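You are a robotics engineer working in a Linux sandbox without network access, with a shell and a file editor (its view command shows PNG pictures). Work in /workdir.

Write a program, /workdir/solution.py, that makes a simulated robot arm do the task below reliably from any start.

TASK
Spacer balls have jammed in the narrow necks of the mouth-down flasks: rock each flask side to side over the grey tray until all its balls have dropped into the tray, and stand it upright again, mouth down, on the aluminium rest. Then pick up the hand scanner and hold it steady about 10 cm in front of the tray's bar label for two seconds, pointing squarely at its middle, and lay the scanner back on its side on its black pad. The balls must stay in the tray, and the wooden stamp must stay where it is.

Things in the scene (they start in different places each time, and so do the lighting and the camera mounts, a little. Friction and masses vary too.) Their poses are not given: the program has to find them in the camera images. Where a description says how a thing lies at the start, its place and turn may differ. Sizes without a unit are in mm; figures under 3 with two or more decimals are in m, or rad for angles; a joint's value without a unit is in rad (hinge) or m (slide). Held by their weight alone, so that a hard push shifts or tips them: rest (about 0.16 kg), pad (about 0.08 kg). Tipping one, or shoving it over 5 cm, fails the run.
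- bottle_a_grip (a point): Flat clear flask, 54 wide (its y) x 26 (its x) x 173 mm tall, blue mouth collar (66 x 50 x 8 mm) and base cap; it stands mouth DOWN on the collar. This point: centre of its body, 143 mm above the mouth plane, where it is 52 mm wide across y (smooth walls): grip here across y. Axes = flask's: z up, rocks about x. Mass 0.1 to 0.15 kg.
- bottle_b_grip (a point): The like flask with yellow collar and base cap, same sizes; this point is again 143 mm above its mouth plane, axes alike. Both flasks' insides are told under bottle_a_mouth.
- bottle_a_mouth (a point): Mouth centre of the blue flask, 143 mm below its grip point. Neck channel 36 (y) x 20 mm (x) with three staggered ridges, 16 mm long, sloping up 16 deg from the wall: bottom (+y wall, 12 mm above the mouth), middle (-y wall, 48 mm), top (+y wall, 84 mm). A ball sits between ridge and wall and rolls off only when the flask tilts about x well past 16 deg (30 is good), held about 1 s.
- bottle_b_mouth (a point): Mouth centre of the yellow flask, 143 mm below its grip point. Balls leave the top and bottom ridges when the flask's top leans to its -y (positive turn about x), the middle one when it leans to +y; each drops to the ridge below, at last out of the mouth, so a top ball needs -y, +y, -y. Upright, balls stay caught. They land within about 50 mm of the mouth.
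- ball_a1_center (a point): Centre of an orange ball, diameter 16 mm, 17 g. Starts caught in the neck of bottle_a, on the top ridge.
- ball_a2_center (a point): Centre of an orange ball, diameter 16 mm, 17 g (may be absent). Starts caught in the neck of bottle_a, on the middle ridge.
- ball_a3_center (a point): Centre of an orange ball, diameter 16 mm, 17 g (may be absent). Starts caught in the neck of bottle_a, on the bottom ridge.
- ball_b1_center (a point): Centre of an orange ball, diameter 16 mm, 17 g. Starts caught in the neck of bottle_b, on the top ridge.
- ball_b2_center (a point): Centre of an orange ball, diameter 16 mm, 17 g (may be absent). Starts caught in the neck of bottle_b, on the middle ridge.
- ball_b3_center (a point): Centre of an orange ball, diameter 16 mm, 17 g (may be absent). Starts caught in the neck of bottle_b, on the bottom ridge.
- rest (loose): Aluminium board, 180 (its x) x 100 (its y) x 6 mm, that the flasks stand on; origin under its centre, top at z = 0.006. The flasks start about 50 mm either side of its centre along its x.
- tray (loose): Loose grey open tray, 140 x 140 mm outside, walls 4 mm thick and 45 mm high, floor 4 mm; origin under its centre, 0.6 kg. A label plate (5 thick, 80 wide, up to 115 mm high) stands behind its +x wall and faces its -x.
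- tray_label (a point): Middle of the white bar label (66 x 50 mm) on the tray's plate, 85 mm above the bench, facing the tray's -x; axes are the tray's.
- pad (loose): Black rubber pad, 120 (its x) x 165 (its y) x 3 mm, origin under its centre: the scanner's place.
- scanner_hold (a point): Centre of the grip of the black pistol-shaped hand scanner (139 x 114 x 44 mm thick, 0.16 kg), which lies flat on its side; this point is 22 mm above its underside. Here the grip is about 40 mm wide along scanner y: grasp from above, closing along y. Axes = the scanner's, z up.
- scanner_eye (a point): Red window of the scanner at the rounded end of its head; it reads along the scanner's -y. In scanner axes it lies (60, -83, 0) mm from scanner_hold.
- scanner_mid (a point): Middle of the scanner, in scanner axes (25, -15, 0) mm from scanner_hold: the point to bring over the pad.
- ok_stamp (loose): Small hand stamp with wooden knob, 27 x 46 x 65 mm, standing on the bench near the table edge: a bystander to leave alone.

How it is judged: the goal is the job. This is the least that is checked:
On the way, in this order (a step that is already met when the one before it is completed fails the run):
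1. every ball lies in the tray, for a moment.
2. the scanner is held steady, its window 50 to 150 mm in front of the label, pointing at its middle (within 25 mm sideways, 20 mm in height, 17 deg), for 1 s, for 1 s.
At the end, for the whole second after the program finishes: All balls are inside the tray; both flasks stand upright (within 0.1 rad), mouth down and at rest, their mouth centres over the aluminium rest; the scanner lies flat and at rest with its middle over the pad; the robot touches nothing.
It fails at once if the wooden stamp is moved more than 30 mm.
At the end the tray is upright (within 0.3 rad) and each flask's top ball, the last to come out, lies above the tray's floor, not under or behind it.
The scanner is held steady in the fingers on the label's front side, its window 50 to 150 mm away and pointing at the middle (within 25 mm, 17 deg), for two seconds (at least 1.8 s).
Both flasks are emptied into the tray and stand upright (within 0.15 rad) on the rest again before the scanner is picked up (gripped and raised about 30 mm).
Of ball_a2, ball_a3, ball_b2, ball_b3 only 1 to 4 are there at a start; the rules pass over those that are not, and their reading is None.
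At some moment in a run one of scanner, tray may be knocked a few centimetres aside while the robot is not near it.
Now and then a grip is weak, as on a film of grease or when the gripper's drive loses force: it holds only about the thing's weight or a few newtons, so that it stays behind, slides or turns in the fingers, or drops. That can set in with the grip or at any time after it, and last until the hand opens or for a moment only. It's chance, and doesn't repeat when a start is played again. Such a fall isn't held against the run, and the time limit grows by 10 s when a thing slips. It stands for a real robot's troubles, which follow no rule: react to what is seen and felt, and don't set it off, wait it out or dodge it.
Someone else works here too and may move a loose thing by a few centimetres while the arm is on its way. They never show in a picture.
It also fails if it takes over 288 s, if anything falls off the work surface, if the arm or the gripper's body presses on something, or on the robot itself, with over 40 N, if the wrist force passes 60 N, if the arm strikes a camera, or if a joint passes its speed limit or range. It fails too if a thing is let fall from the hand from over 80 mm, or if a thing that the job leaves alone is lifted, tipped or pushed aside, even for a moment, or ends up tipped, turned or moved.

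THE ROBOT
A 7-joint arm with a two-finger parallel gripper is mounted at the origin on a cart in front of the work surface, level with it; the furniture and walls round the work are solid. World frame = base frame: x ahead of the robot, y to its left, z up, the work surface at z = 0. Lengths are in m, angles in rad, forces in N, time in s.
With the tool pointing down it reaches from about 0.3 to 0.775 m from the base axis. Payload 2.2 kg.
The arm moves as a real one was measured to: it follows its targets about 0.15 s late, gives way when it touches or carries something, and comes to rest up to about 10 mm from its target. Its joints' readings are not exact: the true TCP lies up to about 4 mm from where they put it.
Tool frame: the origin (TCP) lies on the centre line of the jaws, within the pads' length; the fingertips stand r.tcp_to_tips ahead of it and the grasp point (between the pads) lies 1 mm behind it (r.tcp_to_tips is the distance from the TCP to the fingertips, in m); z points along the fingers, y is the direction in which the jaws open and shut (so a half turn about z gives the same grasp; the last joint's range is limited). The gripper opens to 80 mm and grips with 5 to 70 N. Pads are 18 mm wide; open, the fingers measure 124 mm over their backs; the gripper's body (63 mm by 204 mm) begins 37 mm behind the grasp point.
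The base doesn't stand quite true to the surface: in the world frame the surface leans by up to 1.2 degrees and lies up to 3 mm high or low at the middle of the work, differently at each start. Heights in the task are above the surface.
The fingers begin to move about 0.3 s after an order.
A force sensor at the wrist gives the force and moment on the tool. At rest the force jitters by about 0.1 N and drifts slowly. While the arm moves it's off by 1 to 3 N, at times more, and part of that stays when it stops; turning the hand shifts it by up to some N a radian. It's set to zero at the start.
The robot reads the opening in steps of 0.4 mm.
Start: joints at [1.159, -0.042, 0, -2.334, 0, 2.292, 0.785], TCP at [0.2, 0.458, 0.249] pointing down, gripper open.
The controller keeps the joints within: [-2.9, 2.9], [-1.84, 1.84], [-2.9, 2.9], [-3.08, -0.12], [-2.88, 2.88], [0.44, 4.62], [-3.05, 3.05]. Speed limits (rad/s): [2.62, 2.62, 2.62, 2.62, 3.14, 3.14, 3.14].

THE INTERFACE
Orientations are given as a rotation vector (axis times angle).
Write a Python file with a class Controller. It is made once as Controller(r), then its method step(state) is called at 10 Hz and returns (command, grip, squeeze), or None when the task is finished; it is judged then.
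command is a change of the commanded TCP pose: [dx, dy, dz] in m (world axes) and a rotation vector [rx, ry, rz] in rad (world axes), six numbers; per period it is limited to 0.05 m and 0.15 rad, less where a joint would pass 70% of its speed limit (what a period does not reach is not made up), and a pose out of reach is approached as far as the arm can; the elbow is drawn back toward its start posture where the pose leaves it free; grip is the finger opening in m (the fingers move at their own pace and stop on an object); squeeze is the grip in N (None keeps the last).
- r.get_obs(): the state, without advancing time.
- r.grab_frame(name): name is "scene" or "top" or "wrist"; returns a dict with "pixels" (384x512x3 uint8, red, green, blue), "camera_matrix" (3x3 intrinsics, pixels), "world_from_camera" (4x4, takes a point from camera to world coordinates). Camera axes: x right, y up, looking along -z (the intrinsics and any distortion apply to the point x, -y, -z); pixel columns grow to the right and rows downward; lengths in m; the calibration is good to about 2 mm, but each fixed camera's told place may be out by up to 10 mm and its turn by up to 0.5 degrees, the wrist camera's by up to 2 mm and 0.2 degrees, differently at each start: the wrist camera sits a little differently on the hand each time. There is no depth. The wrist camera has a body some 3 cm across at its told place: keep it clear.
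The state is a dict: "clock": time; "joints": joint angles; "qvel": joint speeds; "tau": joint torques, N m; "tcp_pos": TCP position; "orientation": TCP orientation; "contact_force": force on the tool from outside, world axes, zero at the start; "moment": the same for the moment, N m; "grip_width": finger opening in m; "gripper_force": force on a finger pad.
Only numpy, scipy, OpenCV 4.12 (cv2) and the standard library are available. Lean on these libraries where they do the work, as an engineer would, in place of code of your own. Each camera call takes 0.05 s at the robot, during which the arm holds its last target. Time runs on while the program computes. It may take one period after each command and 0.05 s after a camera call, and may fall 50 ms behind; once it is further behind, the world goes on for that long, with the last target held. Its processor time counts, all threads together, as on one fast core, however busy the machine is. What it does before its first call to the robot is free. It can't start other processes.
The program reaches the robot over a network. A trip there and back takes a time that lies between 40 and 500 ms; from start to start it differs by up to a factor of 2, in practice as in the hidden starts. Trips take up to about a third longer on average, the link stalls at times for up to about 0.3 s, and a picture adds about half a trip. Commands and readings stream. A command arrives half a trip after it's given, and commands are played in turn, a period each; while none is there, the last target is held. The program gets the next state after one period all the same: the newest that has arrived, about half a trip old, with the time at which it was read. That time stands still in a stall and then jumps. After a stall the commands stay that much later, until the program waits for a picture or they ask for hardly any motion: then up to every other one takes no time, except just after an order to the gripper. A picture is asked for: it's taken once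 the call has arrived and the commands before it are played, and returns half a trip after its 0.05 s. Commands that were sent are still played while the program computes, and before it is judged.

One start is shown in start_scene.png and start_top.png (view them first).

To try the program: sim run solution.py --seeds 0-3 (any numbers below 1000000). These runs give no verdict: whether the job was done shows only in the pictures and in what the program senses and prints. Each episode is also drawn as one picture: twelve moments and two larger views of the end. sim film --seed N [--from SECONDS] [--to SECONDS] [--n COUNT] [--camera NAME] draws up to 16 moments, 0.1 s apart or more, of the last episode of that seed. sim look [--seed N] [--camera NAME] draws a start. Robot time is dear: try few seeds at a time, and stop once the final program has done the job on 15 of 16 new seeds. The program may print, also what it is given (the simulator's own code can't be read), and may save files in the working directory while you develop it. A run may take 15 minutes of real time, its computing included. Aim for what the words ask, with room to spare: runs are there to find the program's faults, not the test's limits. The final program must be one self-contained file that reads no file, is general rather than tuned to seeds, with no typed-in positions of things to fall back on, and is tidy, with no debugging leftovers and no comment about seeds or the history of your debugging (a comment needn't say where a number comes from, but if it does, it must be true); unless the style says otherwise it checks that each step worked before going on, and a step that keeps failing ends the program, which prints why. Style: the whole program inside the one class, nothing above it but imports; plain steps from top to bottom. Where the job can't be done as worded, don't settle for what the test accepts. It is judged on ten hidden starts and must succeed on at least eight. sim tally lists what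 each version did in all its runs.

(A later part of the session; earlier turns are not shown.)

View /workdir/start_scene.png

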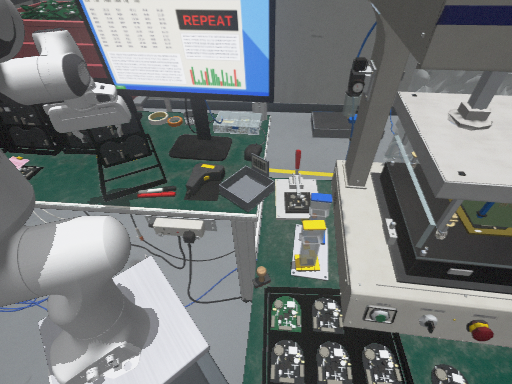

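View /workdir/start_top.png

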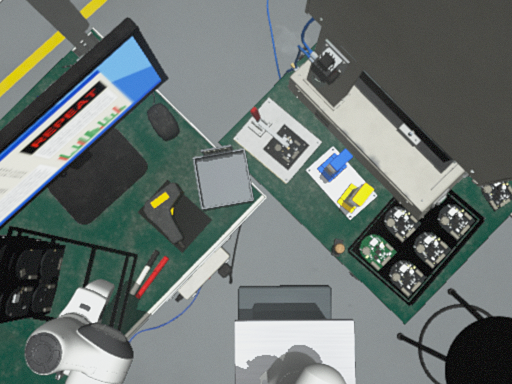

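```bash
cd /workdir; cat $(ls dev/runs/*.txt | tail -1); python3 dev/show.py 1 28 90; cp dev/o.png dev/o2.png; python3 dev/show.py 0 12 50; cat > dev/m.py <<'E'
from lib import *
fr,log=pickle.load(open(sorted(glob.glob('dev/runs/*.pkl'))[0],'rb'))
f=[x for x in fr if abs(x[2]['clock']-12.3)<.2][0][1]['pixels']
print([cv2.blur(f,(5,5))[y,x] for x,y in((266,187),(310,214),(270,254),(290,170))])
for s,t in log:
    if 35<s['clock']<41: print(s['clock'],s['tcp_pos'],t[2,3].round(4),s['contact_force'].round(1),s['grip_width'],round(s['gripper_force'],1))
E
python3 dev/m.py
```

View /workdir/dev/o.png

View /workdir/dev/o2.png

```text
   3.3 see tray [5.289e+02 1.768e+02 3.000e-01] [ 0.2  0.3 23.2] 0.64 0.66
   5.5 see blue [523.4 -75.2 146.4] [ 0.6  0.7 41.4] 1.47 0.69
   5.5 see rest [554.8 -53.7  -2.7] [-0.1  0.  43.6] 0.63 0.62
   7.1 see blue [523.3 -75.  147.3] [ 0.5  0.7 41.6] 1.46 0.68
   7.1 err [  4.1  -0.4   0.6   9.1 -18.6 -11.3]
   8.9 err [-0.5 -0.4 -1.2  0.7 -1.4 15.5]
   9.8 trimmed [-0.7 -0.6 -1.  -4.6 -0.1  7.4]
  12.3 hold blue [-0.1  0.2 -2.3] [0.  1.9 0.1] 0.71 0.77 w 0.0518 f 40.0
  12.3 see orange 0 max 12
  14.2 hold blue [-0.1  0.2 -2.1] [0.  2.  0.4] 0.70 0.82 w 0.0518 f 40.0
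  14.2 see tray [ 5.288e+02  1.759e+02 -2.000e-01] [ 0.   0.3 23.1] 0.70 0.78
  15.9 hold blue [-0.1  0.1 -1.5] [-0.   2.   0.3] 0.67 0.82 w 0.0518 f 40.0
  15.9 see tray [5.313e+02 1.772e+02 1.000e-01] [ 0.2  0.5 23.2] 0.64 0.72
  18.8 hold blue [-0.1  0.2 -0.7] [-0.   1.9  0.1] 0.68 0.82 w 0.0518 f 40.0
  18.8 see orange 0 max 14
  22.5 hold blue [-0.1  0.1 -0.7] [-0.   1.9  0.3] 0.70 0.82 w 0.0518 f 40.0
  22.5 see orange 0 max 13
  26.2 hold blue [-0.1  0.2 -1. ] [-0.  2.  0.] 0.69 0.82 w 0.0518 f 40.0
  26.2 see orange 0 max -4
  29.1 hold blue [-0.2  0.3 -1.8] [-0.   2.  -0.1] 0.68 0.83 w 0.0518 f 40.0
  29.1 see orange 0 max -3
  31.3 hold blue [-0.2  0.2 -0.8] [-0.   1.9  0.1] 0.69 0.78 w 0.0518 f 40.0
  33.0 err [ 0.4 -0.3  2.  -1.1 -3.6  3.3]
  33.9 trimmed [-0.4 -0.2  1.7 -2.8  0.6  2.1]
  36.3 touch 0.0015
  36.9 force 5.7
  39.9 see blue [522.4 -90.9 146.2] [ 0.7  0.7 42.6] 1.46 0.67
  39.9 see rest [555.1 -53.4  -2.4] [-0.   0.  43.5] 0.64 0.68
  41.6 see yellow [ 459.7 -157.6  146.7] [ 0.4  0.8 30.4] 1.55 0.71
  41.6 see rest [ 491.6 -113.4   -1. ] [ 0.   0.  43.9] 0.65 0.64
  43.2 see yellow [ 460.9 -156.9  147.6] [ 0.4  1.4 30.3] 1.54 0.68
  43.2 err [ -1.   -4.3  -0.7 -18.3  11.9   9.7]
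  45.0 err [-0.2  1.6 -1.4  0.8 -1.6 -5.9]
  45.9 trimmed [-0.6  0.6 -1.4  0.3 -1.2 -7.9]
  48.4 hold yellow [-0.1  1.  -1.7] [ 0.1  1.6 -0.6] 0.69 0.62 w 0.0518 f 40.0
  48.4 see orange 0 max 13
  52.1 hold yellow [-0.1  1.  -2. ] [ 0.1  1.7 -0.8] 0.68 0.74 w 0.0518 f 40.0
  52.1 see tray [523.  193.6  -1.6] [-0.2 -0.  34.2] 0.39 0.44
  53.9 hold yellow [-0.2  1.  -1.2] [ 0.1  1.7 -0.5] 0.69 0.71 w 0.0518 f 40.0
  53.9 see tray [5.052e+02 2.260e+02 1.000e-01] [ 0.   0.5 33.6] 0.62 0.57
  57.0 hold yellow [-0.2  1.  -1.5] [ 0.1  1.5 -0.5] 0.69 0.59 w 0.0518 f 40.0
  57.0 see orange 0 max 15
  60.7 hold yellow [-0.3  1.1 -0.6] [ 0.1  1.5 -0.5] 0.68 0.75 w 0.0518 f 40.0
  60.7 see orange 0 max 13
  64.4 hold yellow [-0.4  1.  -1.5] [ 0.   1.4 -0.5] 0.69 0.60 w 0.0518 f 40.0
  64.4 see orange 0 max -1
  67.3 hold yellow [-0.4  1.1 -1.2] [ 0.   1.5 -0.7] 0.68 0.79 w 0.0518 f 40.0
  67.3 see orange 0 max -1
  71.3 hold yellow [-0.5  1.1 -1.7] [ 0.   1.4 -0.5] 0.73 0.63 w 0.0518 f 40.0
  73.0 err [ 1.1  1.8  2.2 14.  -6.2 -3.8]
  73.9 trimmed [-0.3  0.2  1.7  0.9  0.4 -0. ]
  76.5 touch -0.0002
  77.1 force 6.2
  80.1 see yellow [ 459.9 -151.8  147.3] [ 0.6  0.7 44.1] 1.48 0.65
  80.1 see rest [ 443.5 -157.5  -15.2] [ 0.1 -0.3 43.4] 0.84 0.57
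  82.9 see tray [ 5.027e+02  2.250e+02 -3.000e-01] [ 0.2  0.5 33.5] 0.76 0.87
  85.7 see scanner [ 381.1 -224.7   24.6] [-0.  -0.  44.2] 1.87 0.45
  85.7 see pad [ 447.4 -167.8   -6.7] [-0.  -0.1 43.7] 0.18 0.37
  88.0 see scanner [ 384.9 -183.1   29.1] [-0.  -0.  44.3] 0.51 0.94
  88.0 setback: cannot see the scanner
  88.0 giving up: scan_label keeps failing: cannot see the scanner
[array([153, 140, 129], dtype=uint8), array([153, 140, 129], dtype=uint8), array([163, 154, 146], dtype=uint8), array([117, 125, 128], dtype=uint8)]
35.05 [ 0.5432 -0.1176  0.2206] 0.1649 [ 0.8 -0.4 -0.7] 0.051786000000000006 40.0
35.1667 [ 0.5419 -0.1174  0.206 ] 0.1622 [ 0.9 -0.5 -0.5] 0.051786000000000006 40.0
35.25 [ 0.5416 -0.1173  0.1934] 0.1622 [-0.1 -1.1  0.2] 0.051786000000000006 40.0
35.3417 [ 0.5419 -0.1174  0.1803] 0.1622 [ 1.1 -0.1  0.4] 0.051786000000000006 40.0
35.4667 [ 0.5428 -0.1176  0.1671] 0.1622 [-0.4 -1.2 -1.4] 0.051786000000000006 40.0
35.5333 [ 0.5433 -0.1178  0.163 ] 0.1622 [ 0.8 -0.7 -1.3] 0.051786000000000006 40.0
36.1417 [ 0.5443 -0.1179  0.1611] 0.1622 [ 0.7 -0.1 -1.1] 0.051786000000000006 40.0
36.2833 [ 0.5443 -0.1178  0.1611] 0.1622 [ 0.5 -0.2 -0.8] 0.051786000000000006 40.0
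36.3583 [ 0.5443 -0.1178  0.1611] 0.1612 [ 0.7  0.  -1.1] 0.051786000000000006 40.0
36.4417 [ 0.5443 -0.1178  0.1611] 0.1602 [ 0.7 -0.1 -0.9] 0.051786000000000006 40.0
36.575 [ 0.5443 -0.1177  0.1611] 0.1592 [ 0.6 -0.  -1. ] 0.051786000000000006 40.0
36.65 [ 0.5443 -0.1177  0.1611] 0.1582 [ 0.6 -0.2 -1.1] 0.051786000000000006 40.0
36.7833 [ 0.5443 -0.1176  0.1611] 0.1572 [ 0.5 -0.1 -0.8] 0.051786000000000006 40.0
36.875 [ 0.5443 -0.1176  0.1611] 0.1562 [ 0.3 -0.3 -0.9] 0.051786000000000006 40.0
36.9667 [ 0.5443 -0.1175  0.161 ] 0.1552 [ 0.6 -0.  -0.8] 0.051786000000000006 40.0
37.0833 [ 0.5441 -0.1174  0.1603] 0.1542 [ 0.5 -0.4 -0.8] 0.051786000000000006 40.0
37.1833 [ 0.544  -0.1174  0.1593] 0.1532 [ 0.6 -0.2 -0.8] 0.051786000000000006 40.0
37.2667 [ 0.544  -0.1173  0.1583] 0.1522 [ 0.9 -0.3 -0.6] 0.051786000000000006 40.0
37.3833 [ 0.544  -0.1173  0.157 ] 0.1512 [ 0.9 -0.4 -0.7] 0.051786000000000006 40.0
37.4833 [ 0.5441 -0.1173  0.1561] 0.1502 [ 0.6 -0.5 -1.2] 0.051786000000000006 40.0
37.5667 [ 0.5441 -0.1173  0.1553] 0.1492 [ 0.8 -0.4 -1.4] 0.051786000000000006 40.0
37.6417 [ 0.5441 -0.1173  0.1545] 0.1482 [ 0.6 -0.3 -1. ] 0.051786000000000006 40.0
37.7667 [ 0.5441 -0.1172  0.1533] 0.1472 [ 0.3 -0.5 -1.1] 0.051786000000000006 40.0
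37.8833 [ 0.5441 -0.1172  0.1523] 0.1462 [ 0.2 -0.3 -0.7] 0.051786000000000006 40.0
37.9917 [ 0.5441 -0.1172  0.1513] 0.1452 [ 0.9  0.  -1.1] 0.051786000000000006 40.0
38.0583 [ 0.5441 -0.1172  0.1506] 0.1442 [ 0.6  0.4 -1.2] 0.051786000000000006 40.0
38.1167 [ 0.5441 -0.1172  0.15  ] 0.1432 [ 0.4 -0.2 -1. ] 0.051786000000000006 40.0
38.2417 [ 0.5441 -0.1171  0.1487] 0.1422 [ 0.7 -0.6 -0.6] 0.051786000000000006 40.0
38.375 [ 0.5442 -0.1173  0.1484] 0.1412 [ 0.5 -0.4  0.9] 0.051786000000000006 40.0
38.4917 [ 0.5442 -0.1173  0.1484] 0.1402 [ 0.3 -0.2  2. ] 0.051786000000000006 40.0
38.55 [ 0.5442 -0.1173  0.1484] 0.1392 [ 0.2 -0.1  2.6] 0.051786000000000006 40.0
38.6917 [ 0.5442 -0.1173  0.1483] 0.1392 [ 0.  -0.4  3.7] 0.051786000000000006 40.0
38.7167 [ 0.5442 -0.1174  0.1483] 0.1392 [-0.2 -0.1  4.4] 0.051786000000000006 40.0
38.8083 [ 0.5441 -0.1174  0.1483] 0.1392 [-0.4 -0.3  5.1] 0.051786000000000006 40.0
38.9667 [ 0.5441 -0.1175  0.1482] 0.1392 [-0.6 -0.3  6.3] 0.051786000000000006 40.0
39.0667 [ 0.5441 -0.1175  0.1482] 0.1392 [-0.5 -0.4  6.5] 0.051786000000000006 40.0
39.15 [ 0.5441 -0.1175  0.1482] 0.1392 [-0.8 -0.2  6.1] 0.051786000000000006 40.0
39.275 [ 0.5441 -0.1175  0.1482] 0.1392 [-0.7 -0.4  6.3] 0.051786000000000006 40.0
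39.3917 [ 0.5441 -0.1175  0.1482] 0.1392 [-0.7 -0.2  6.3] 0.051786000000000006 40.0
39.4917 [ 0.5441 -0.1175  0.1482] 0.1392 [-0.7 -0.5  6.3] 0.051786000000000006 40.0
39.5917 [ 0.5441 -0.1176  0.1482] 0.1392 [-0.6 -0.5  6.2] 0.051786000000000006 40.0
39.6917 [ 0.5441 -0.1176  0.1482] 0.1392 [-0.6 -0.6  6.1] 0.051786000000000006 40.0
39.7917 [ 0.5441 -0.1176  0.1482] 0.1392 [ 0.6 -0.7  0.9] 0.052542000000000005 0.2
39.8833 [ 0.5439 -0.1171  0.1456] 0.1392 [ 0.8 -0.7  0.4] 0.059346 0.0
39.9583 [ 0.5439 -0.1167  0.143 ] 0.1392 [-5.   3.  24.9] 0.066528 0.0
40.0667 [ 0.5446 -0.1165  0.1431] 0.1392 [ 0.4 -0.1  1. ] 0.077112 0.0
40.1833 [ 0.5446 -0.1167  0.1431] 0.1392 [1.  0.3 0.8] 0.07975800000000001 0.0
40.2917 [ 0.5446 -0.1167  0.1431] 0.1392 [0.6 0.3 0.8] 0.080136 0.0
40.3667 [ 0.5446 -0.1167  0.1431] 0.1415 [0.9 0.1 1. ] 0.080136 0.0
40.45 [ 0.5446 -0.1167  0.1431] 0.148 [0.6 0.1 0.8] 0.080136 0.0
40.575 [ 0.5446 -0.1167  0.1431] 0.1578 [ 1.1 -0.   1.1] 0.080136 0.0
40.6833 [ 0.5446 -0.1167  0.1431] 0.1692 [ 0.8 -0.4  1. ] 0.080136 0.0
40.775 [ 0.5446 -0.1167  0.1431] 0.1807 [0.6 0.1 1. ] 0.080136 0.0
40.8833 [ 0.5458 -0.117   0.1442] 0.1905 [ 0.2 -0.1 -0.4] 0.080136 0.0
40.9583 [ 0.5482 -0.1176  0.1476] 0.197 [ 1.  -1.  -0.8] 0.080136 0.0
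```

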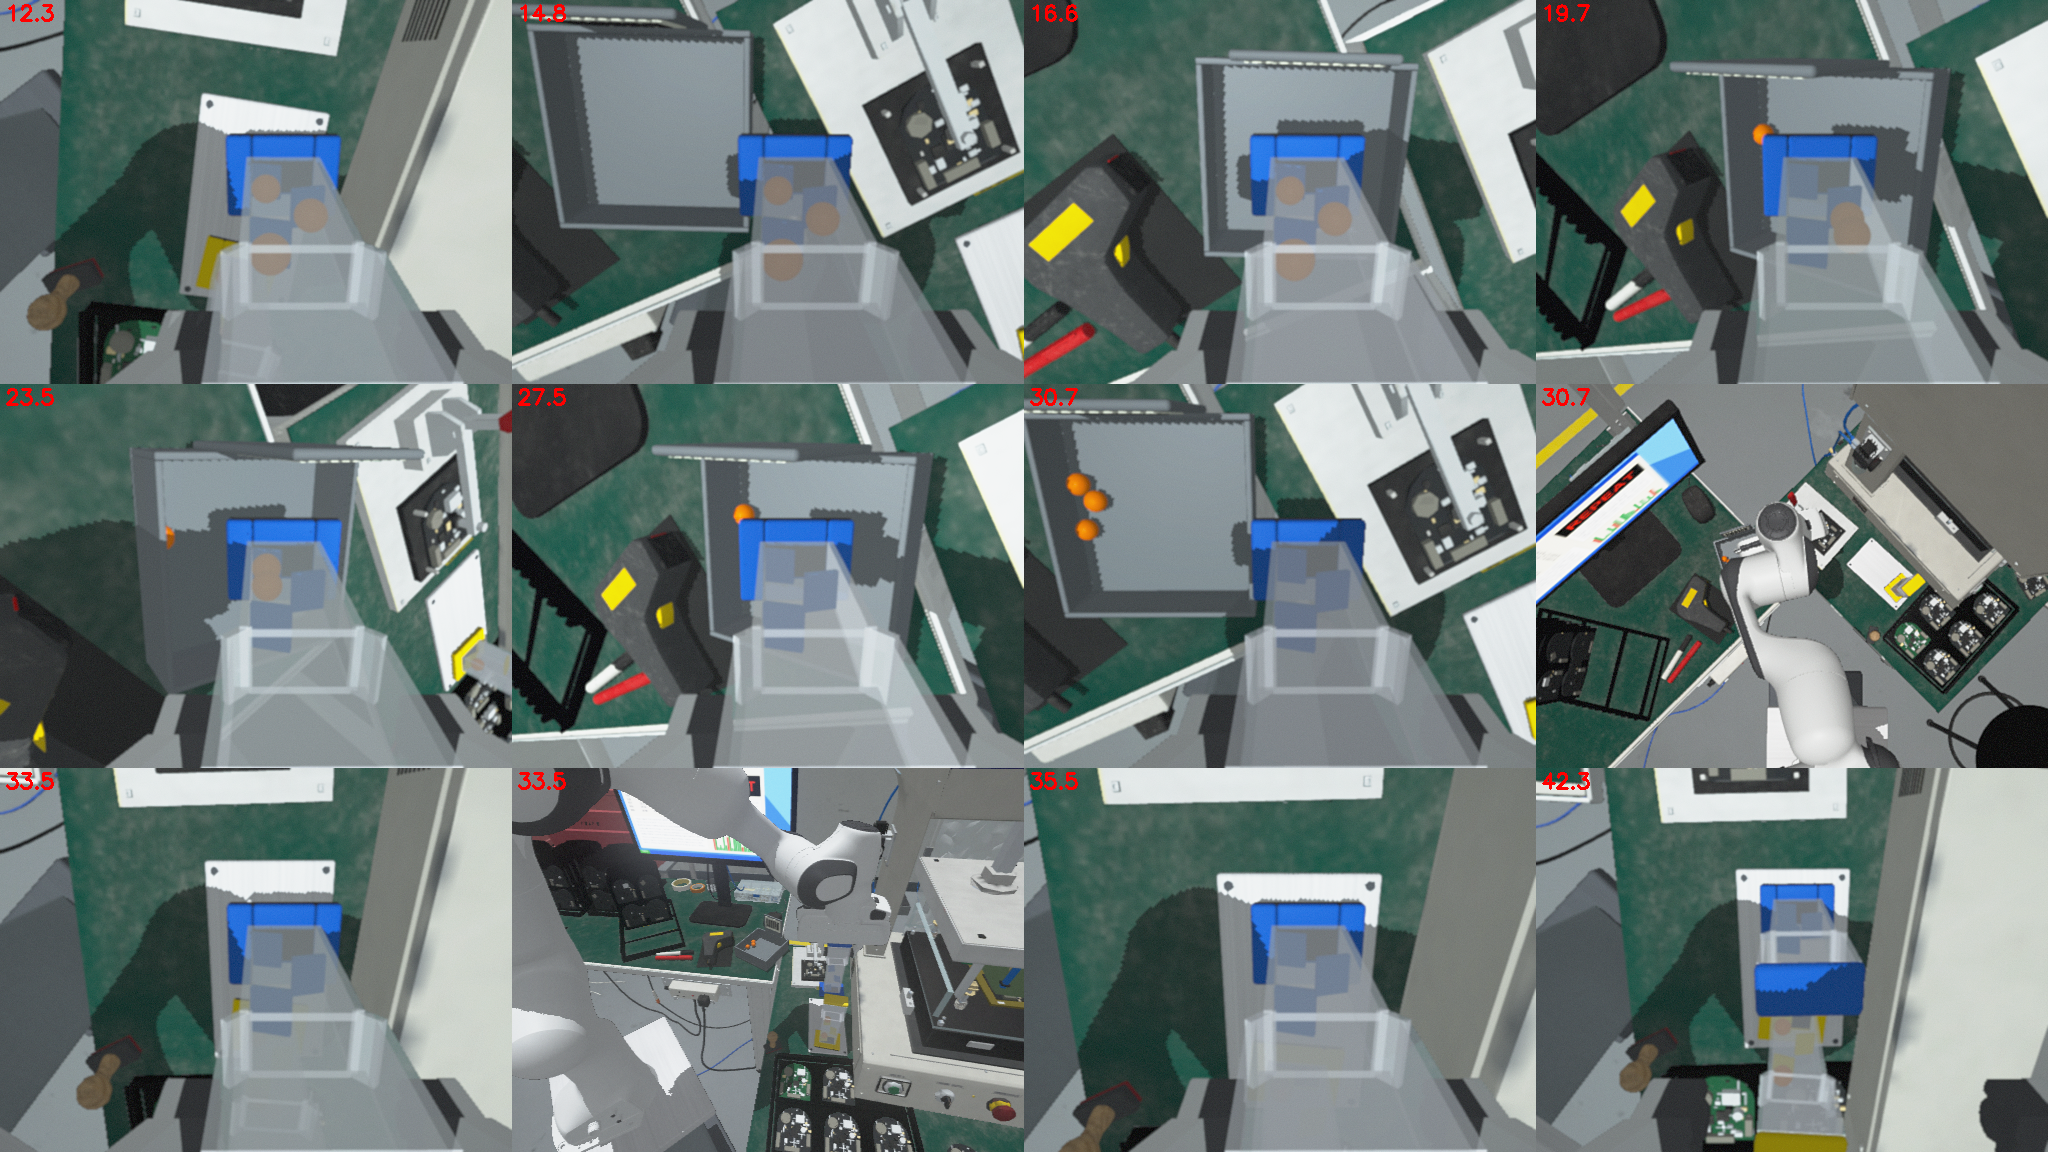

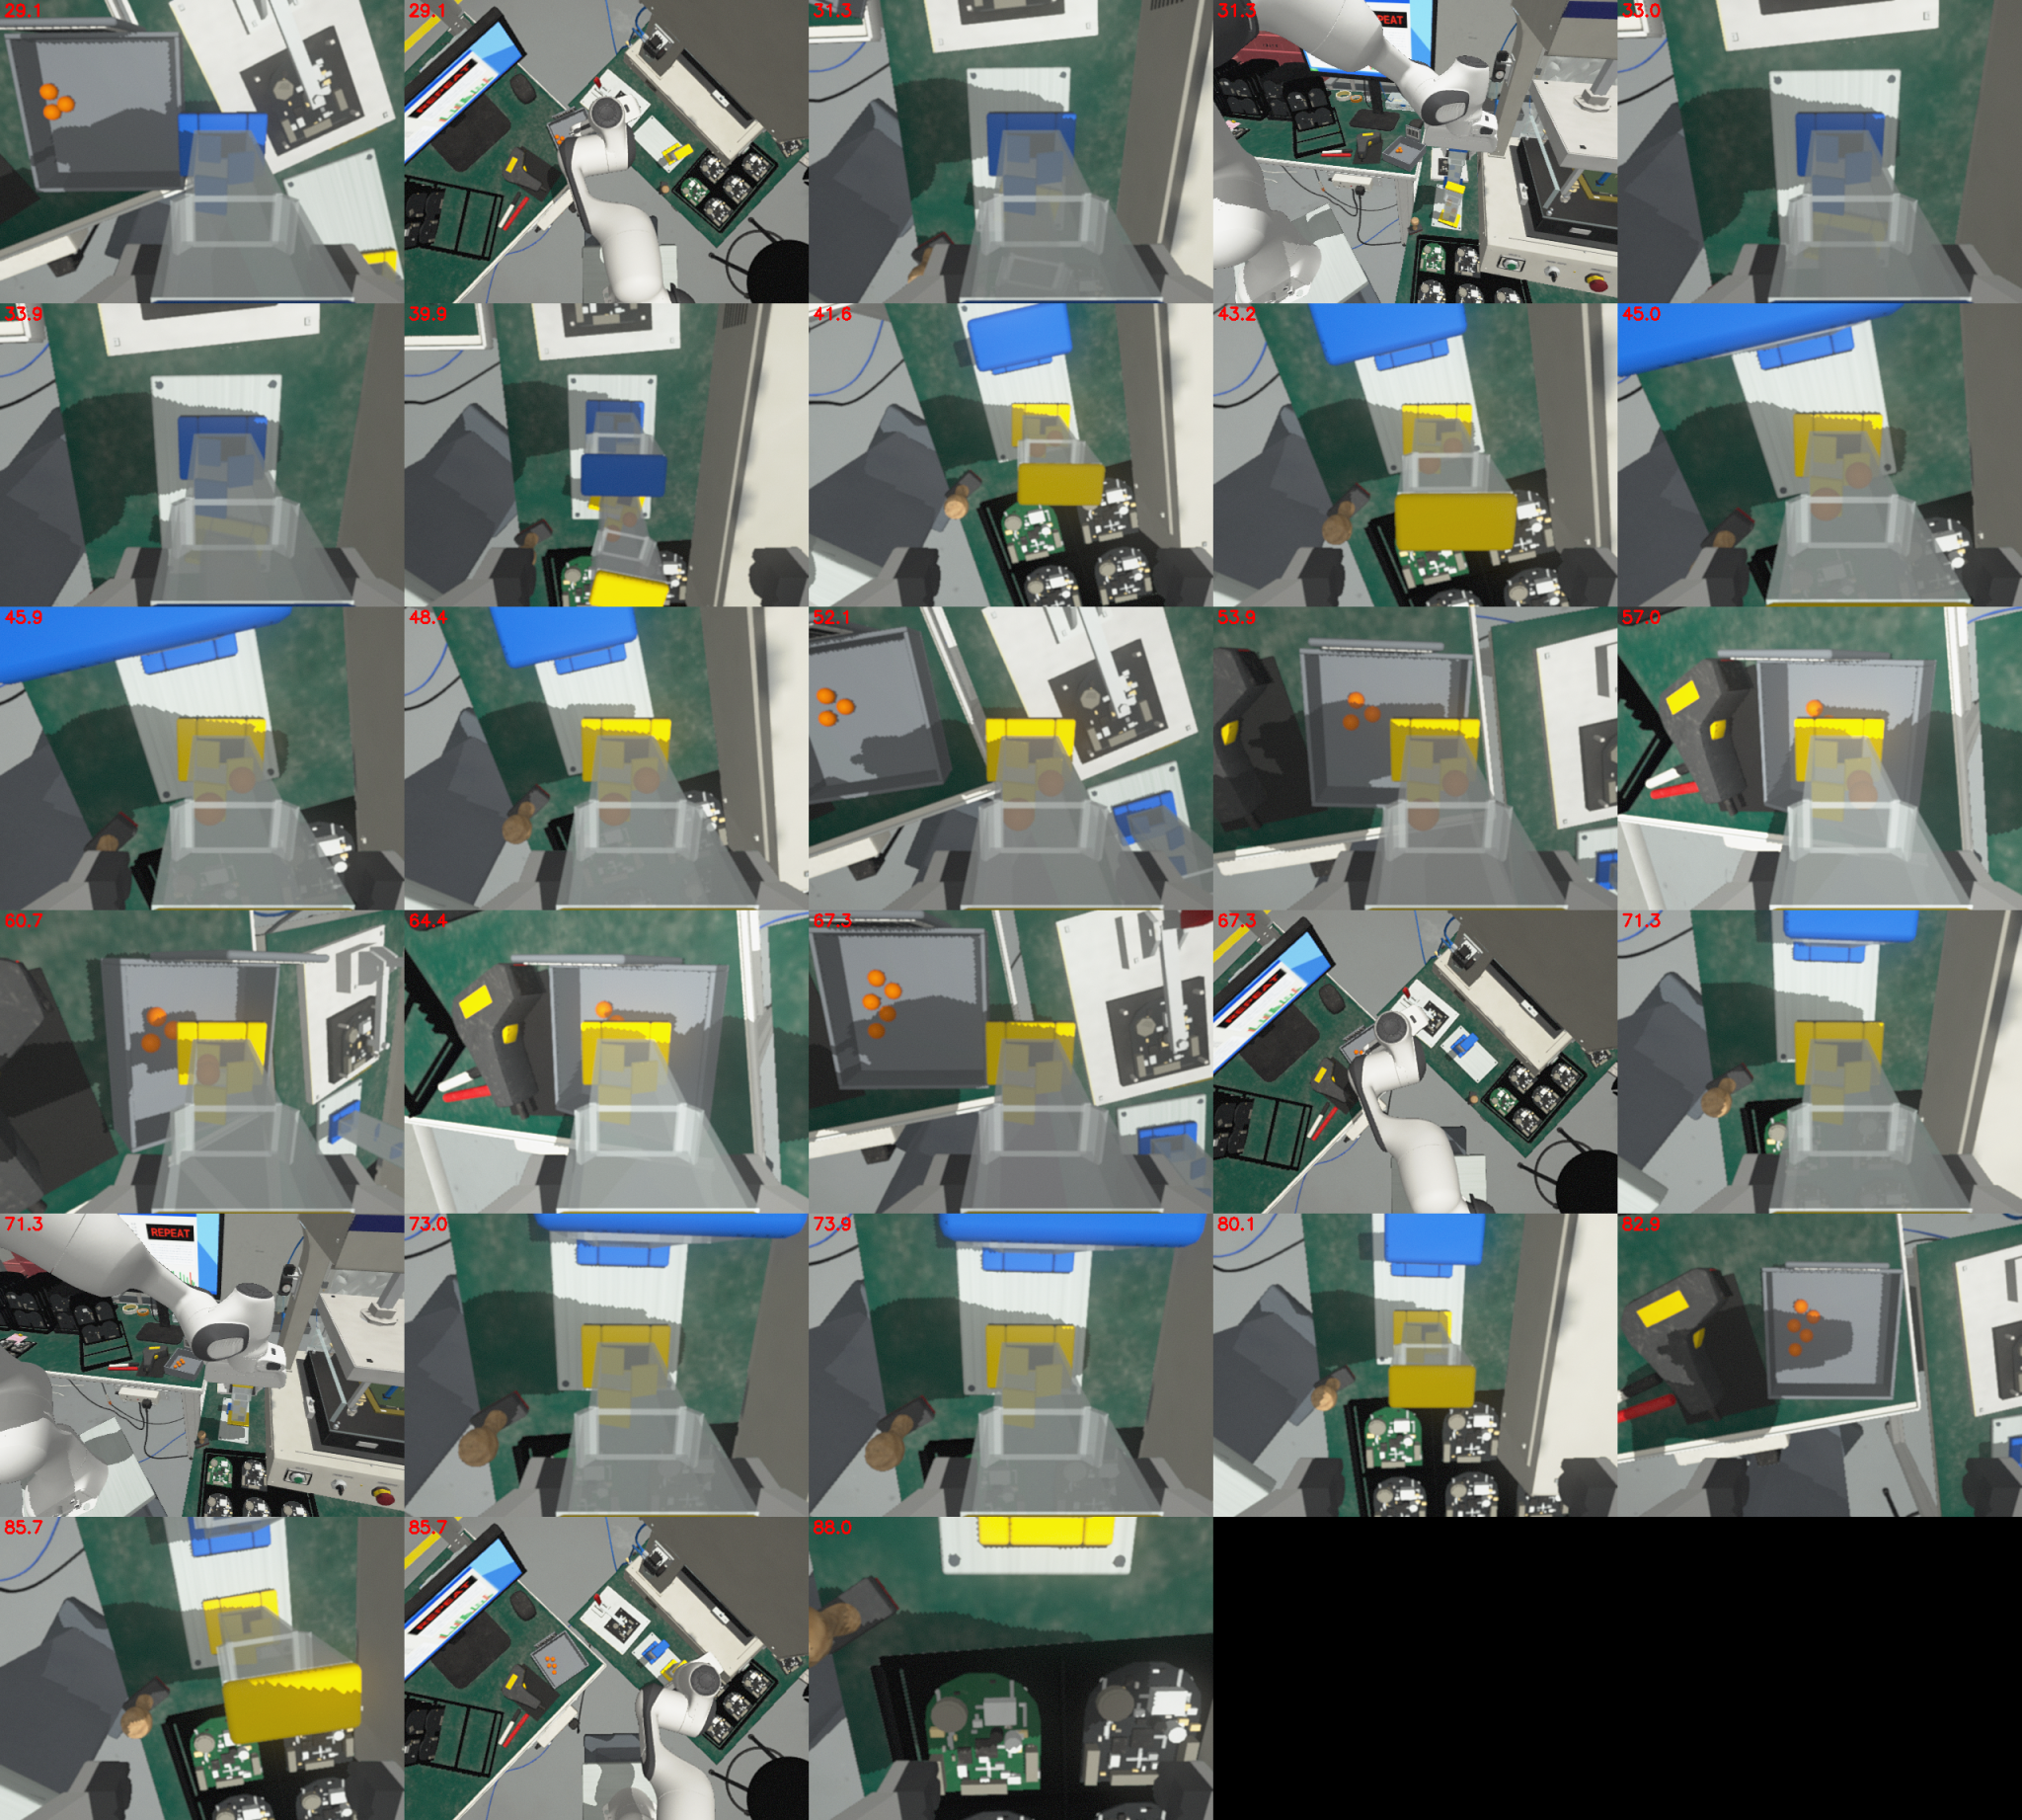

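```bash
cd /workdir; cat > dev/e2.py <<'E'
exec(open('dev/ed.py').read())
rep('''(0.020, -0.031, 0.022, 0.026, 1)]),''','''(0.020, -0.031, 0.022, 0.026, 1), (0.04, -0.02, 0.13, 0.13, -3)]),''')
rep('''                     ("light", 0.022, [(0, 0, 0.1, 0.03, -0.2)])],
                    0.7,''','''                     ("light", 0.022, [(0, 0, 0.1, 0.03, -0.4)])],
                    0.6,''')
between("    # ------------------------------------------------------------------- the job","    # ------------------------------------------------------------------ handling",'''    # ------------------------------------------------------------------- the job

    def run(self):
        yield from self.keep_trying(self.survey)
        flasks = sorted(("blue", "yellow"), key=lambda name: self.gap(self.at[name], self.at["tray"])[0])
        for name in flasks:
            yield from self.keep_trying(self.empty_flask, name)
        yield from self.keep_trying(self.check_flasks_and_tray)
        yield from self.keep_trying(self.scan_label)
        self.say("done")

    def keep_trying(self, task, *args):
        """Every task picks up from wherever the last try left things."""
        for _ in range(self.TRIES):
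            try:
                return (yield from task(*args))
            except self.Setback as why:
                self.say(f"setback: {why}")
                last = why
        raise self.Setback(f"{task.__name__} keeps failing: {last}")

    def survey(self):
        """Find everything in the top camera, and take out that camera's error by a close look at the tray."""
        if self.target is None:
            self.target = self.measured()
            self.mount = inv(self.target) @ self.r.grab_frame("wrist")["world_from_camera"]
        frame = self.top_picture()
        for name, height in (("blue", 0.149), ("yellow", 0.149), ("tray", 0.0), ("scanner", 0.025)):
            self.at[name] = self.find_anywhere(frame, name, (0.45, 0.0, height), 0.45)
        between = (self.at["blue"][:2, 3] + self.at["yellow"][:2, 3]) / 2
        self.at["rest"] = self.find_anywhere(frame, "rest", (*between, 0.0), 0.06)
        self.at["pad"] = self.find_anywhere(frame, "pad", (*(self.at["scanner"] @ self.pose(*self.MID))[:2, 3], 0.0), 0.04)
        # Of its equivalent turns, each thing gets the one whose x points away from the robot.
        self.at["tray"] = self.facing(self.at["tray"], np.arctan2(*self.at["tray"][1::-1, 3]), np.pi / 2)
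        for name in ("rest", "blue", "yellow"):
            self.at[name] = self.facing(self.at[name], self.yaw(self.at["tray"]))
        from_top = self.find_near(frame, "tray", exact_height=False)
        yield from self.inspect_tray()
        error = np.r_[self.at["tray"][:2, 3] - from_top[:2, 3], 0]
        if norm(error) > 0.028:
            raise self.Setback("the tray has moved")
        self.top_shift += error
        for name in ("blue", "yellow", "rest", "scanner", "pad"):
            self.at[name][:3, 3] += error

    def inspect_tray(self):
        yield from self.travel(self.above(self.at["tray"], self.CRUISE))
        frame = yield from self.look()
        self.at["tray"] = self.find_near(frame, "tray")
        return frame

    def check_flasks_and_tray(self):
        """With the hand over the tray the top camera has a clear view of the rest."""
        yield from self.inspect_tray()
        self.glance("rest", "blue", "yellow", "scanner")
        for name in ("blue", "yellow"):
            if not self.on_rest(name):
                yield from self.empty_flask(name)
                raise self.Setback(f"the {name} flask had to be put back on the rest")

    # -------------------------------------------------------------------- flasks

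    def empty_flask(self, name):
        if self.held is not None:
            yield from self.stand_flask(name)
        yield from self.inspect_flask(name)
        if name in self.emptied and self.on_rest(name):
            return
        yield from self.pick(name, 0.065, 0.052)
        yield from self.carry(self.over(self.at[name], self.CARRY))
        self.check_hold((yield from self.look()), name)
        if name not in self.emptied:
            self.glance("tray")
            yield from self.pour(name)
        yield from self.stand_flask(name)
        yield from self.inspect_flask(name)
        if not self.on_rest(name):
            raise self.Setback(f"the {name} flask does not stand on the rest")

    def inspect_flask(self, name):
        yield from self.travel(self.above(self.at[name], self.CRUISE))
        self.at[name] = self.find_near((yield from self.look()), name)

    def on_rest(self, name):
        mouth = inv(self.at["rest"]) @ self.at[name] @ self.pose(z=-self.MOUTH)
        return abs(mouth[0, 3]) < 0.075 and abs(mouth[1, 3]) < 0.035 and self.tilt(mouth) < 0.06

    def over(self, place, height):
        """Pose of an upright flask with its mouth at a height above the bench."""
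        return self.pose(*place[:2, 3], self.at["tray"][2, 3] + height + self.MOUTH, self.yaw(place))

    def other(self, name):
        return "yellow" if name == "blue" else "blue"

    def carry_flask(self, name, place):
        """Carry the flask to above a place, round the robot's side of the other flask if that is in the way."""
        lane = self.pose(*self.at[self.other(name)][:3, 3], self.yaw(self.at["rest"]))
        start, end = (inv(lane) @ self.target)[0, 3], (inv(lane) @ place)[0, 3]
        if start * end < 0:
            for side in (np.sign(start), np.sign(end)):
                yield from self.carry(self.over(lane @ self.pose(0.06 * side, 0.085), self.CARRY))
        yield from self.carry(self.over(place, self.CARRY))

    def pour(self, name):
        """Rock the flask about its mouth, low over the middle of the tray, until its neck is empty."""
        yield from self.carry_flask(name, self.at["tray"] @ self.pose(*self.BESIDE_TRAY))
        for _ in range(4):
            frame = yield from self.look()
            self.check_hold(frame, name)
            self.at["tray"] = self.find_near(frame, "tray")
            middle = self.over(self.at["tray"], self.CARRY - 0.01)
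            if self.gap(self.target @ self.held, middle)[0] < 0.012:
                break
            yield from self.carry(middle)
        else:
            raise self.Setback("cannot bring the flask over the tray")
        mouth = self.level(self.at["tray"]) @ self.pose(z=self.POUR)
        for turn, lean in enumerate((1, -1, 1, -1, 1, -1)):
            yield from self.carry(mouth @ self.pose(roll=lean * self.ROCK) @ self.pose(z=self.MOUTH),
                                  pivot=(0, 0, -self.MOUTH))
            yield from self.hold(9)
            frame = yield from self.look()
            self.check_hold(frame, name)
            if not self.balls_in_neck(frame) and turn >= 2:
                break
        yield from self.carry(self.over(self.at["tray"], self.CARRY), pivot=(0, 0, -self.MOUTH))
        yield from self.carry(self.over(self.at["tray"] @ self.pose(*self.BESIDE_TRAY), self.CARRY))
        frame = yield from self.look()
        self.check_hold(frame, name)
        if self.balls_in_neck(frame):
            raise self.Setback(f"a ball is still in the {name} flask")
        self.emptied.add(name)
        self.glance("rest", self.other(name))

    def stand_flask(self, name):
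        """Stand the carried flask on the half of the rest that the other one leaves free."""
        taken = (inv(self.at["rest"]) @ self.at[self.other(name)])[0, 3]
        along = -np.sign(taken) * np.clip(0.1 - abs(taken), 0.05, 0.063)
        place = self.level(self.at["rest"]) @ self.pose(along, 0, 0.006 + self.MOUTH)
        yield from self.carry_flask(name, place)
        yield from self.set_down(name, place)

    # ------------------------------------------------------------------- scanner

    def scan_label(self):
        if self.held is not None:
            yield from self.lay_scanner()
        yield from self.inspect_scanner()
        if self.scanned and self.on_pad():
            return
        yield from self.pick("scanner", 0.065, 0.040)
        yield from self.carry(self.pose(z=0.075) @ self.level(self.at["scanner"]))
        self.check_hold((yield from self.look()), "scanner")
        self.glance("tray")
        for _ in range(3):
            if not self.scanned:
                yield from self.aim_scanner()
        yield from self.lay_scanner()
        yield from self.inspect_scanner()
        if not (self.scanned and self.on_pad()):
            raise self.Setback("the scanner is not on its pad" if self.scanned else "the tray keeps moving")

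    def inspect_scanner(self):
        yield from self.travel(self.above(self.at["scanner"] @ self.pose(0.02, -0.01), 0.2))
        frame = yield from self.look()
        self.at["scanner"] = self.find_near(frame, "scanner")
        self.refresh(frame, "pad")

    def on_pad(self):
        mid = inv(self.at["pad"]) @ self.at["scanner"] @ self.pose(*self.MID)
        return abs(mid[0, 3]) < 0.06 and abs(mid[1, 3]) < 0.04

    def aim_scanner(self):
        """Hold the window square in front of the label; it counts if the tray is found unmoved afterwards."""
        tray = self.level(self.at["tray"])
        window = tray @ self.pose(*self.LABEL) @ self.pose(-self.SCAN_DISTANCE, yaw=np.pi / 2)
        yield from self.carry(window @ inv(self.pose(*self.EYE)))
        self.check_hold((yield from self.trim()), "scanner")
        yield from self.hold(22)
        self.check_hold((yield from self.look()), "scanner")
        distance, angle = self.gap(self.tcp @ self.held @ self.pose(*self.EYE), window)
        self.say(f"window held {distance * 1000:.0f} mm and {np.degrees(angle):.1f} deg from its mark")
        self.glance("pad")
        yield from self.carry(self.pose(z=0.075) @ self.scanner_place())
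        self.scanned = not self.glance("tray") and distance < 0.012 and angle < 0.12

    def scanner_place(self):
        """The pose nearest the pad's middle that keeps the scanner and the fingers clear of the tray."""
        pad = self.facing(self.level(self.at["pad"]), self.yaw(self.at["scanner"]))

        def place(shift):
            return pad @ self.pose(shift[0], shift[1], 0.025, shift[2]) @ inv(self.pose(*self.MID))

        def cost(shift):
            outline = (inv(self.at["tray"]) @ place(shift) @ np.array([(x, y, 0, 1) for x, y in self.FOOTPRINT]).T)[:2]
            clearance = abs(outline).max(axis=0).min() - 0.07
            return 20 * max(0.02 - clearance, 0) + norm(np.multiply(shift, (1, 1, 0.03)))

        steps = (-1, -0.5, 0, 0.5, 1)
        return place(min(((0.03 * i, 0.025 * j, 0.6 * k) for i, j, k in product(steps, repeat=3)), key=cost))

    def lay_scanner(self):
        place = self.scanner_place()
        yield from self.carry(self.pose(z=0.075) @ place)
        yield from self.set_down("scanner", place)

''')
between("    def pick(","    def check_hold",'''    def pick(self, name, standoff, width):
        """Look at a thing from just above, close the fingers on its origin and try the grip on a short lift."""
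        for _ in range(3):
            yield from self.move(self.above(self.at[name], self.at[name][2, 3] + standoff))
            frame = yield from self.look()
            before, self.at[name] = self.at[name], self.find_near(frame, name)
            if self.gap(before, self.at[name])[0] < 0.01:
                break
        else:
            raise self.Setback(f"the {name} does not keep still")
        yield from self.nudge()
        yield from self.move(self.level(self.at[name]) @ self.DOWN, speed=0.06)
        yield from self.trim()
        yield from self.grip(0.0)
        if abs(self.state["grip_width"] - width) > 0.008:
            raise self.Setback(f"the fingers closed to {self.state['grip_width'] * 1000:.0f} mm on the {name}")
        self.held, self.held_width = self.DOWN, self.state["grip_width"]
        yield from self.move(self.pose(z=0.022) @ self.target, speed=0.03)
        self.check_hold((yield from self.look()), name)

''')
rep('''        self.held = held
''','''        self.held = held
        distance, angle = self.gap(held, self.DOWN)
        if firm and (distance > 0.008 or angle > 0.12):
            raise self.Setback(f"the {name} has slipped {distance * 1000:.0f} mm and {np.degrees(angle):.0f} deg")
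''')
rep("def check_hold(self, frame, name):","def check_hold(self, frame, name, firm=True):")
between("        orange = cv2.G","    def carry(self",'''        orange = cv2.GaussianBlur(self.contrast(frame["pixels"], "orange"), (0, 0), 2)[neck]
        self.say(f"see orange {np.count_nonzero(orange > np.median(orange) + 11)} {np.sort(orange)[-150] - np.median(orange):.0f}")
        return np.count_nonzero(orange > np.median(orange) + 11) > 150

''')
between("    def set_down","    # -------------------------------------------------------------------- motion",'''    def set_down(self, name, place):
        """Lower the carried thing until it is felt to stand, and let go."""
        self.check_hold((yield from self.look()), name, firm=False)
        yield from self.carry(self.pose(z=0.01) @ place, speed=0.08)
        yield from self.trim()
        yield from self.hold(2)
        free = self.state["contact_force"][2]
        for _ in range(25):
            yield from self.shift(self.pose(z=-0.0015) @ self.target)
            if self.state["contact_force"][2] - free > 3:
                break
        else:
            raise self.Setback(f"the {name} did not touch down")
        self.say(f"touch {self.state['tcp_pos'][2] - (place @ inv(self.held))[2, 3]:.4f}")
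        # Take the pressure off, or the hand would dip as the fingers open.
        yield from self.move(self.pose(z=self.state["tcp_pos"][2] - self.target[2, 3] - 0.001) @ self.target)
        self.at[name], self.held = place, None
        yield from self.grip(self.OPEN)

''')
rep('''            yield from self.shift(between @ inv(pivot))
''','''            path.append(self.target)
            yield from self.shift(between @ inv(pivot))
            if norm(self.state["contact_force"] - force) > self.BUMP and self.state["contact_force"] @ change[:3] < 0:
                for back in path[:-9:-1]:
                    yield from self.shift(back)
                raise self.Setback("the hand ran into something")
''')
rep('''        for share in np.linspace(0, 1, int(seconds''','''        path, force = [], self.state["contact_force"]
        for share in np.linspace(0, 1, int(seconds''')
between("    def travel","    def look",'''    def travel(self, goal):
        """Take the empty hand to a pose, going straight up first."""
        if self.opening < self.OPEN:
            yield from self.grip(self.OPEN)
        far = norm(goal[:2, 3] - self.target[:2, 3]) > 0.03
        rise = (self.CRUISE if far else goal[2, 3]) - self.target[2, 3]
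        if rise > 0.03:
            yield from self.move(self.pose(z=rise) @ self.target)
        yield from self.move(goal)

''')
between("    def find_near","    # ------------------------------------------------------------------ geometry",'''    def find_near(self, frame, name, exact_height=True, least_support=0.3):
        """Exact pose of a thing that may have been moved a little since it was last seen."""
        template, least, colour, boxes, _ = self.MODELS[name]
        last = self.at[name]
        rough, score = self.search(frame, template, last[:3, 3], 0.08,
                                   self.yaw(last) + np.radians(np.arange(-40, 41, 4)), 0.002)
        lean = 0.05 if exact_height and name in ("blue", "yellow") else 0.005
        freedom = np.array([0.01, 0.01, 0.01 if exact_height else 0.0001, lean, lean, 0.1])
        found, support = self.fit(frame, colour, np.array(boxes), rough, freedom, (10, 5, 3) if exact_height else (3, 2))
        self.say(f"see {name} {'w' if exact_height else 't'} {np.round(found[:3, 3] * 1000, 1)} {Rotation.from_matrix(found[:3, :3]).as_euler('xyz', degrees=True).round(1)} {score:.2f} {support:.2f}")
        if score < least or support < least_support:
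            raise self.Setback(f"cannot see the {name}")
        return found

    def refresh(self, frame, name):
        """Take over a thing's new place if it is plainly seen to have moved; returns whether it has."""
        try:
            found = self.find_near(frame, name, exact_height=False, least_support=0.5)
        except self.Setback:
            return False
        distance, angle = self.gap(self.level(found), self.level(self.at[name]))
        moved = distance > 0.01 or angle > 0.1
        if moved:
            self.say(f"{name}: now {distance * 1000:.0f} mm and {np.degrees(angle):.0f} deg from where it was last seen")
            self.at[name] = found
        return moved

    def glance(self, *names):
        """Check things in the top camera; returns whether any has moved."""
        frame = self.top_picture()
        return any([self.refresh(frame, name) for name in names])

    def top_picture(self):
        frame = self.r.grab_frame("top")
        return dict(frame, world_from_camera=self.pose(*self.top_shift) @ frame["world_from_camera"])

''')
rep('''    SCAN_DISTANCE = 0.10
''','''    SCAN_DISTANCE = 0.10
    BESIDE_TRAY = (-0.02, -0.10)    # in tray axes: from here the wrist camera sees the tray past a carried flask
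    FOOTPRINT = ((0.045, -0.083), (0.08, -0.083), (0.08, -0.03), (0.08, 0.03), (0.03, -0.045),
                 (0.0, -0.062), (-0.055, -0.02), (-0.07, 0.0))  # scanner and open finger, in scanner axes
    BUMP = 15.0
    TRIES = 5
''')
rep("        self.emptied = set()\n","        self.top_shift = np.zeros(3)    # correction of the top camera's told place\n        self.emptied = set()\n")
rep('''            raise self.Setback(f"the {name} does not keep still")
''','''            raise self.Setback(f"the {name} does not keep still")
''')
rep('''        self.at[name] = self.find_near((yield from self.look()), name)

    def on_rest''','''        self.at[name] = self.find_near((yield from self.look()), name)
        if abs(self.at[name][2, 3] - self.at["rest"][2, 3] - 0.149) < 0.015 and not self.emptied and name not in self.picked:
            self.at["rest"][2, 3] = self.at[name][2, 3] - 0.149

    def on_rest''')
rep(" and not self.emptied and name not in self.picked:"," and not self.emptied:")
save()
E
python3 dev/e2.py
cat > dev/t3.py <<'E'
from lib import *
sys.path.insert(0,'.')
from solution import Controller as C
c=C(None);c.state={'clock':0};c.say=lambda t:print(t.split(']')[-1],end=' |')
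ims=[]
for p in sorted(glob.glob('dev/p_*')):
    f=pickle.load(open(p,'rb'))['top'];im=f['pixels'][...,::-1].copy()
    for n,h in (("blue", 0.149), ("yellow", 0.149), ("tray", 0.0), ("scanner", 0.025),('rest',0),('pad',0)):
        ce,sp=(.45,0,h),.45
        if n=='rest': ce,sp=(*(c.at['blue']+c.at['yellow'])[:2,3]/2,0),.06
        if n=='pad': ce,sp=(*(c.at['scanner']@c.pose(*c.MID))[:2,3],0),.04
        try:
            c.at[n]=c.find_anywhere(f,n,ce,sp);T=c.find_near(f,n,False)
            if n=='scanner':print('%4d'%np.degrees(c.yaw(T)),end='')
            pts,_=c.outline(f,T,np.array(c.MODELS[n][3]))
            for u in c.project(f,T,pts): im[int(u[1]+.5),int(u[0]+.5)]=(0,0,255)
        except c.Setback as e: print('XX',end='')
    print();ims.append(im[90:290,100:420])
cv2.imwrite('dev/o.png',np.vstack([np.hstack(ims[i:i+6]) for i in range(0,24,6)]))
for p in sorted(glob.glob('dev/runs/*.pkl')):
    fr,log=pickle.load(open(p,'rb'));c.target=None;c.state=log[0][0];c.mount=np.linalg.inv(c.measured())@fr[0][1]['world_from_camera']
    for n,f,s,at,held in fr:
        if n=='wrist' and held is not None: c.held=held;c.say=lambda t:print(round(s['clock']),t[11:],end=' | ');c.balls_in_neck(f)
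    print()
E
python3 dev/t3.py
```

View /workdir/dev/o.png

```text
 1.67 0.88 | 1.61 0.83 | 0.52 0.43 | 1.10 0.50 |  40 0.93 0.85 |XX
 1.65 0.85 | 1.57 0.79 | 0.57 0.00 |XX 1.21 1.00 |  60 0.76 0.66 | 0.40 0.79 |
 1.60 0.87 | 1.66 0.90 | 0.65 0.65 | 1.13 1.00 |  59 0.84 0.68 | 0.36 0.74 |
 1.73 0.92 | 1.70 0.92 | 0.67 0.28 |XX 1.19 1.00 |  60 0.93 0.96 | 0.40 0.86 |
 1.66 0.85 | 1.79 0.94 | 0.56 0.00 |XX 1.13 1.00 |  46 0.91 0.94 | 0.44 0.86 |
 1.68 0.83 | 1.73 0.92 | 0.60 0.00 |XX 1.14 1.00 |  48 0.81 0.78 | 0.35 0.78 |
 1.70 0.79 | 1.74 0.81 | 0.77 0.00 |XX 1.12 1.00 |  25 0.90 0.97 | 0.44 0.93 |
 1.71 0.92 | 1.62 0.83 | 0.71 0.00 |XX 1.16 1.00 |  38 0.90 0.90 | 0.47 0.94 |
 1.74 0.92 | 1.71 0.85 | 0.72 0.00 |XX 1.00 0.56 |  48 0.89 0.93 |XX
 1.61 0.81 | 1.70 0.81 | 0.65 0.32 | 1.19 1.00 |  47 0.89 0.94 | 0.37 0.76 |
 1.72 0.92 | 1.71 0.81 | 0.69 0.69 | 1.20 1.00 |  37 0.94 0.91 | 0.41 0.93 |
 1.63 0.83 | 1.72 0.83 | 0.77 0.00 |XX 1.20 1.00 |  43 0.89 0.90 | 0.43 0.93 |
 1.71 0.92 | 1.63 0.85 | 0.62 0.00 |XX 1.20 1.00 |  55 0.88 1.00 | 0.45 0.90 |
 1.70 0.79 | 1.73 0.89 | 0.70 0.00 |XX 1.15 1.00 |  52 0.87 0.91 | 0.41 0.85 |
 1.66 0.81 | 1.71 0.83 | 0.72 0.00 |XX 1.20 1.00 |  40 0.90 0.88 | 0.43 0.84 |
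 1.72 0.85 | 1.70 0.81 | 0.73 0.18 |XX 1.11 1.00 |  55 0.84 0.91 | 0.45 1.00 |
 1.66 0.81 | 1.73 0.92 | 0.61 0.19 |XX 1.15 1.00 |  47 0.89 0.94 | 0.41 0.91 |
 1.70 0.83 | 1.74 0.77 | 0.69 0.37 | 1.13 1.00 |  53 0.87 0.96 | 0.43 0.82 |
 1.62 0.81 | 1.70 0.85 | 0.57 0.00 |XX 1.20 1.00 |  35 0.96 0.90 | 0.44 0.91 |
 1.61 0.81 | 1.67 0.90 | 0.69 0.00 |XX 1.15 1.00 |  47 0.88 0.88 | 0.40 0.90 |
 1.65 0.83 | 1.54 0.83 | 0.74 0.46 | 1.15 1.00 |  59 0.76 0.88 | 0.39 0.84 |
 1.74 0.91 | 1.74 0.83 | 0.77 0.25 |XX 1.12 1.00 |  61 0.85 0.95 | 0.42 0.82 |
 1.58 0.81 | 1.74 0.91 | 0.72 0.58 | 1.20 1.00 |  60 0.96 0.96 | 0.36 0.79 |
 1.76 0.92 | 1.65 0.85 | 0.60 0.00 |XX 1.15 0.50 |  42 0.88 0.96 |XX
12 2501 21 | 15 2348 19 | 17 2465 21 | 20 1349 21 | 24 1103 21 | 28 0 4 | 31 0 3 | 34 0 4 | 36 0 3 | 
12 2082 18 | 14 2175 19 | 16 2073 18 | 19 1112 18 | 22 826 19 | 26 0 1 | 29 0 3 | 31 0 3 | 33 0 2 | 34 0 2 | 48 1598 18 | 52 1560 17 | 54 1515 17 | 57 1231 21 | 61 888 18 | 64 0 5 | 67 0 2 | 71 0 3 | 73 0 3 | 74 0 3 |
```

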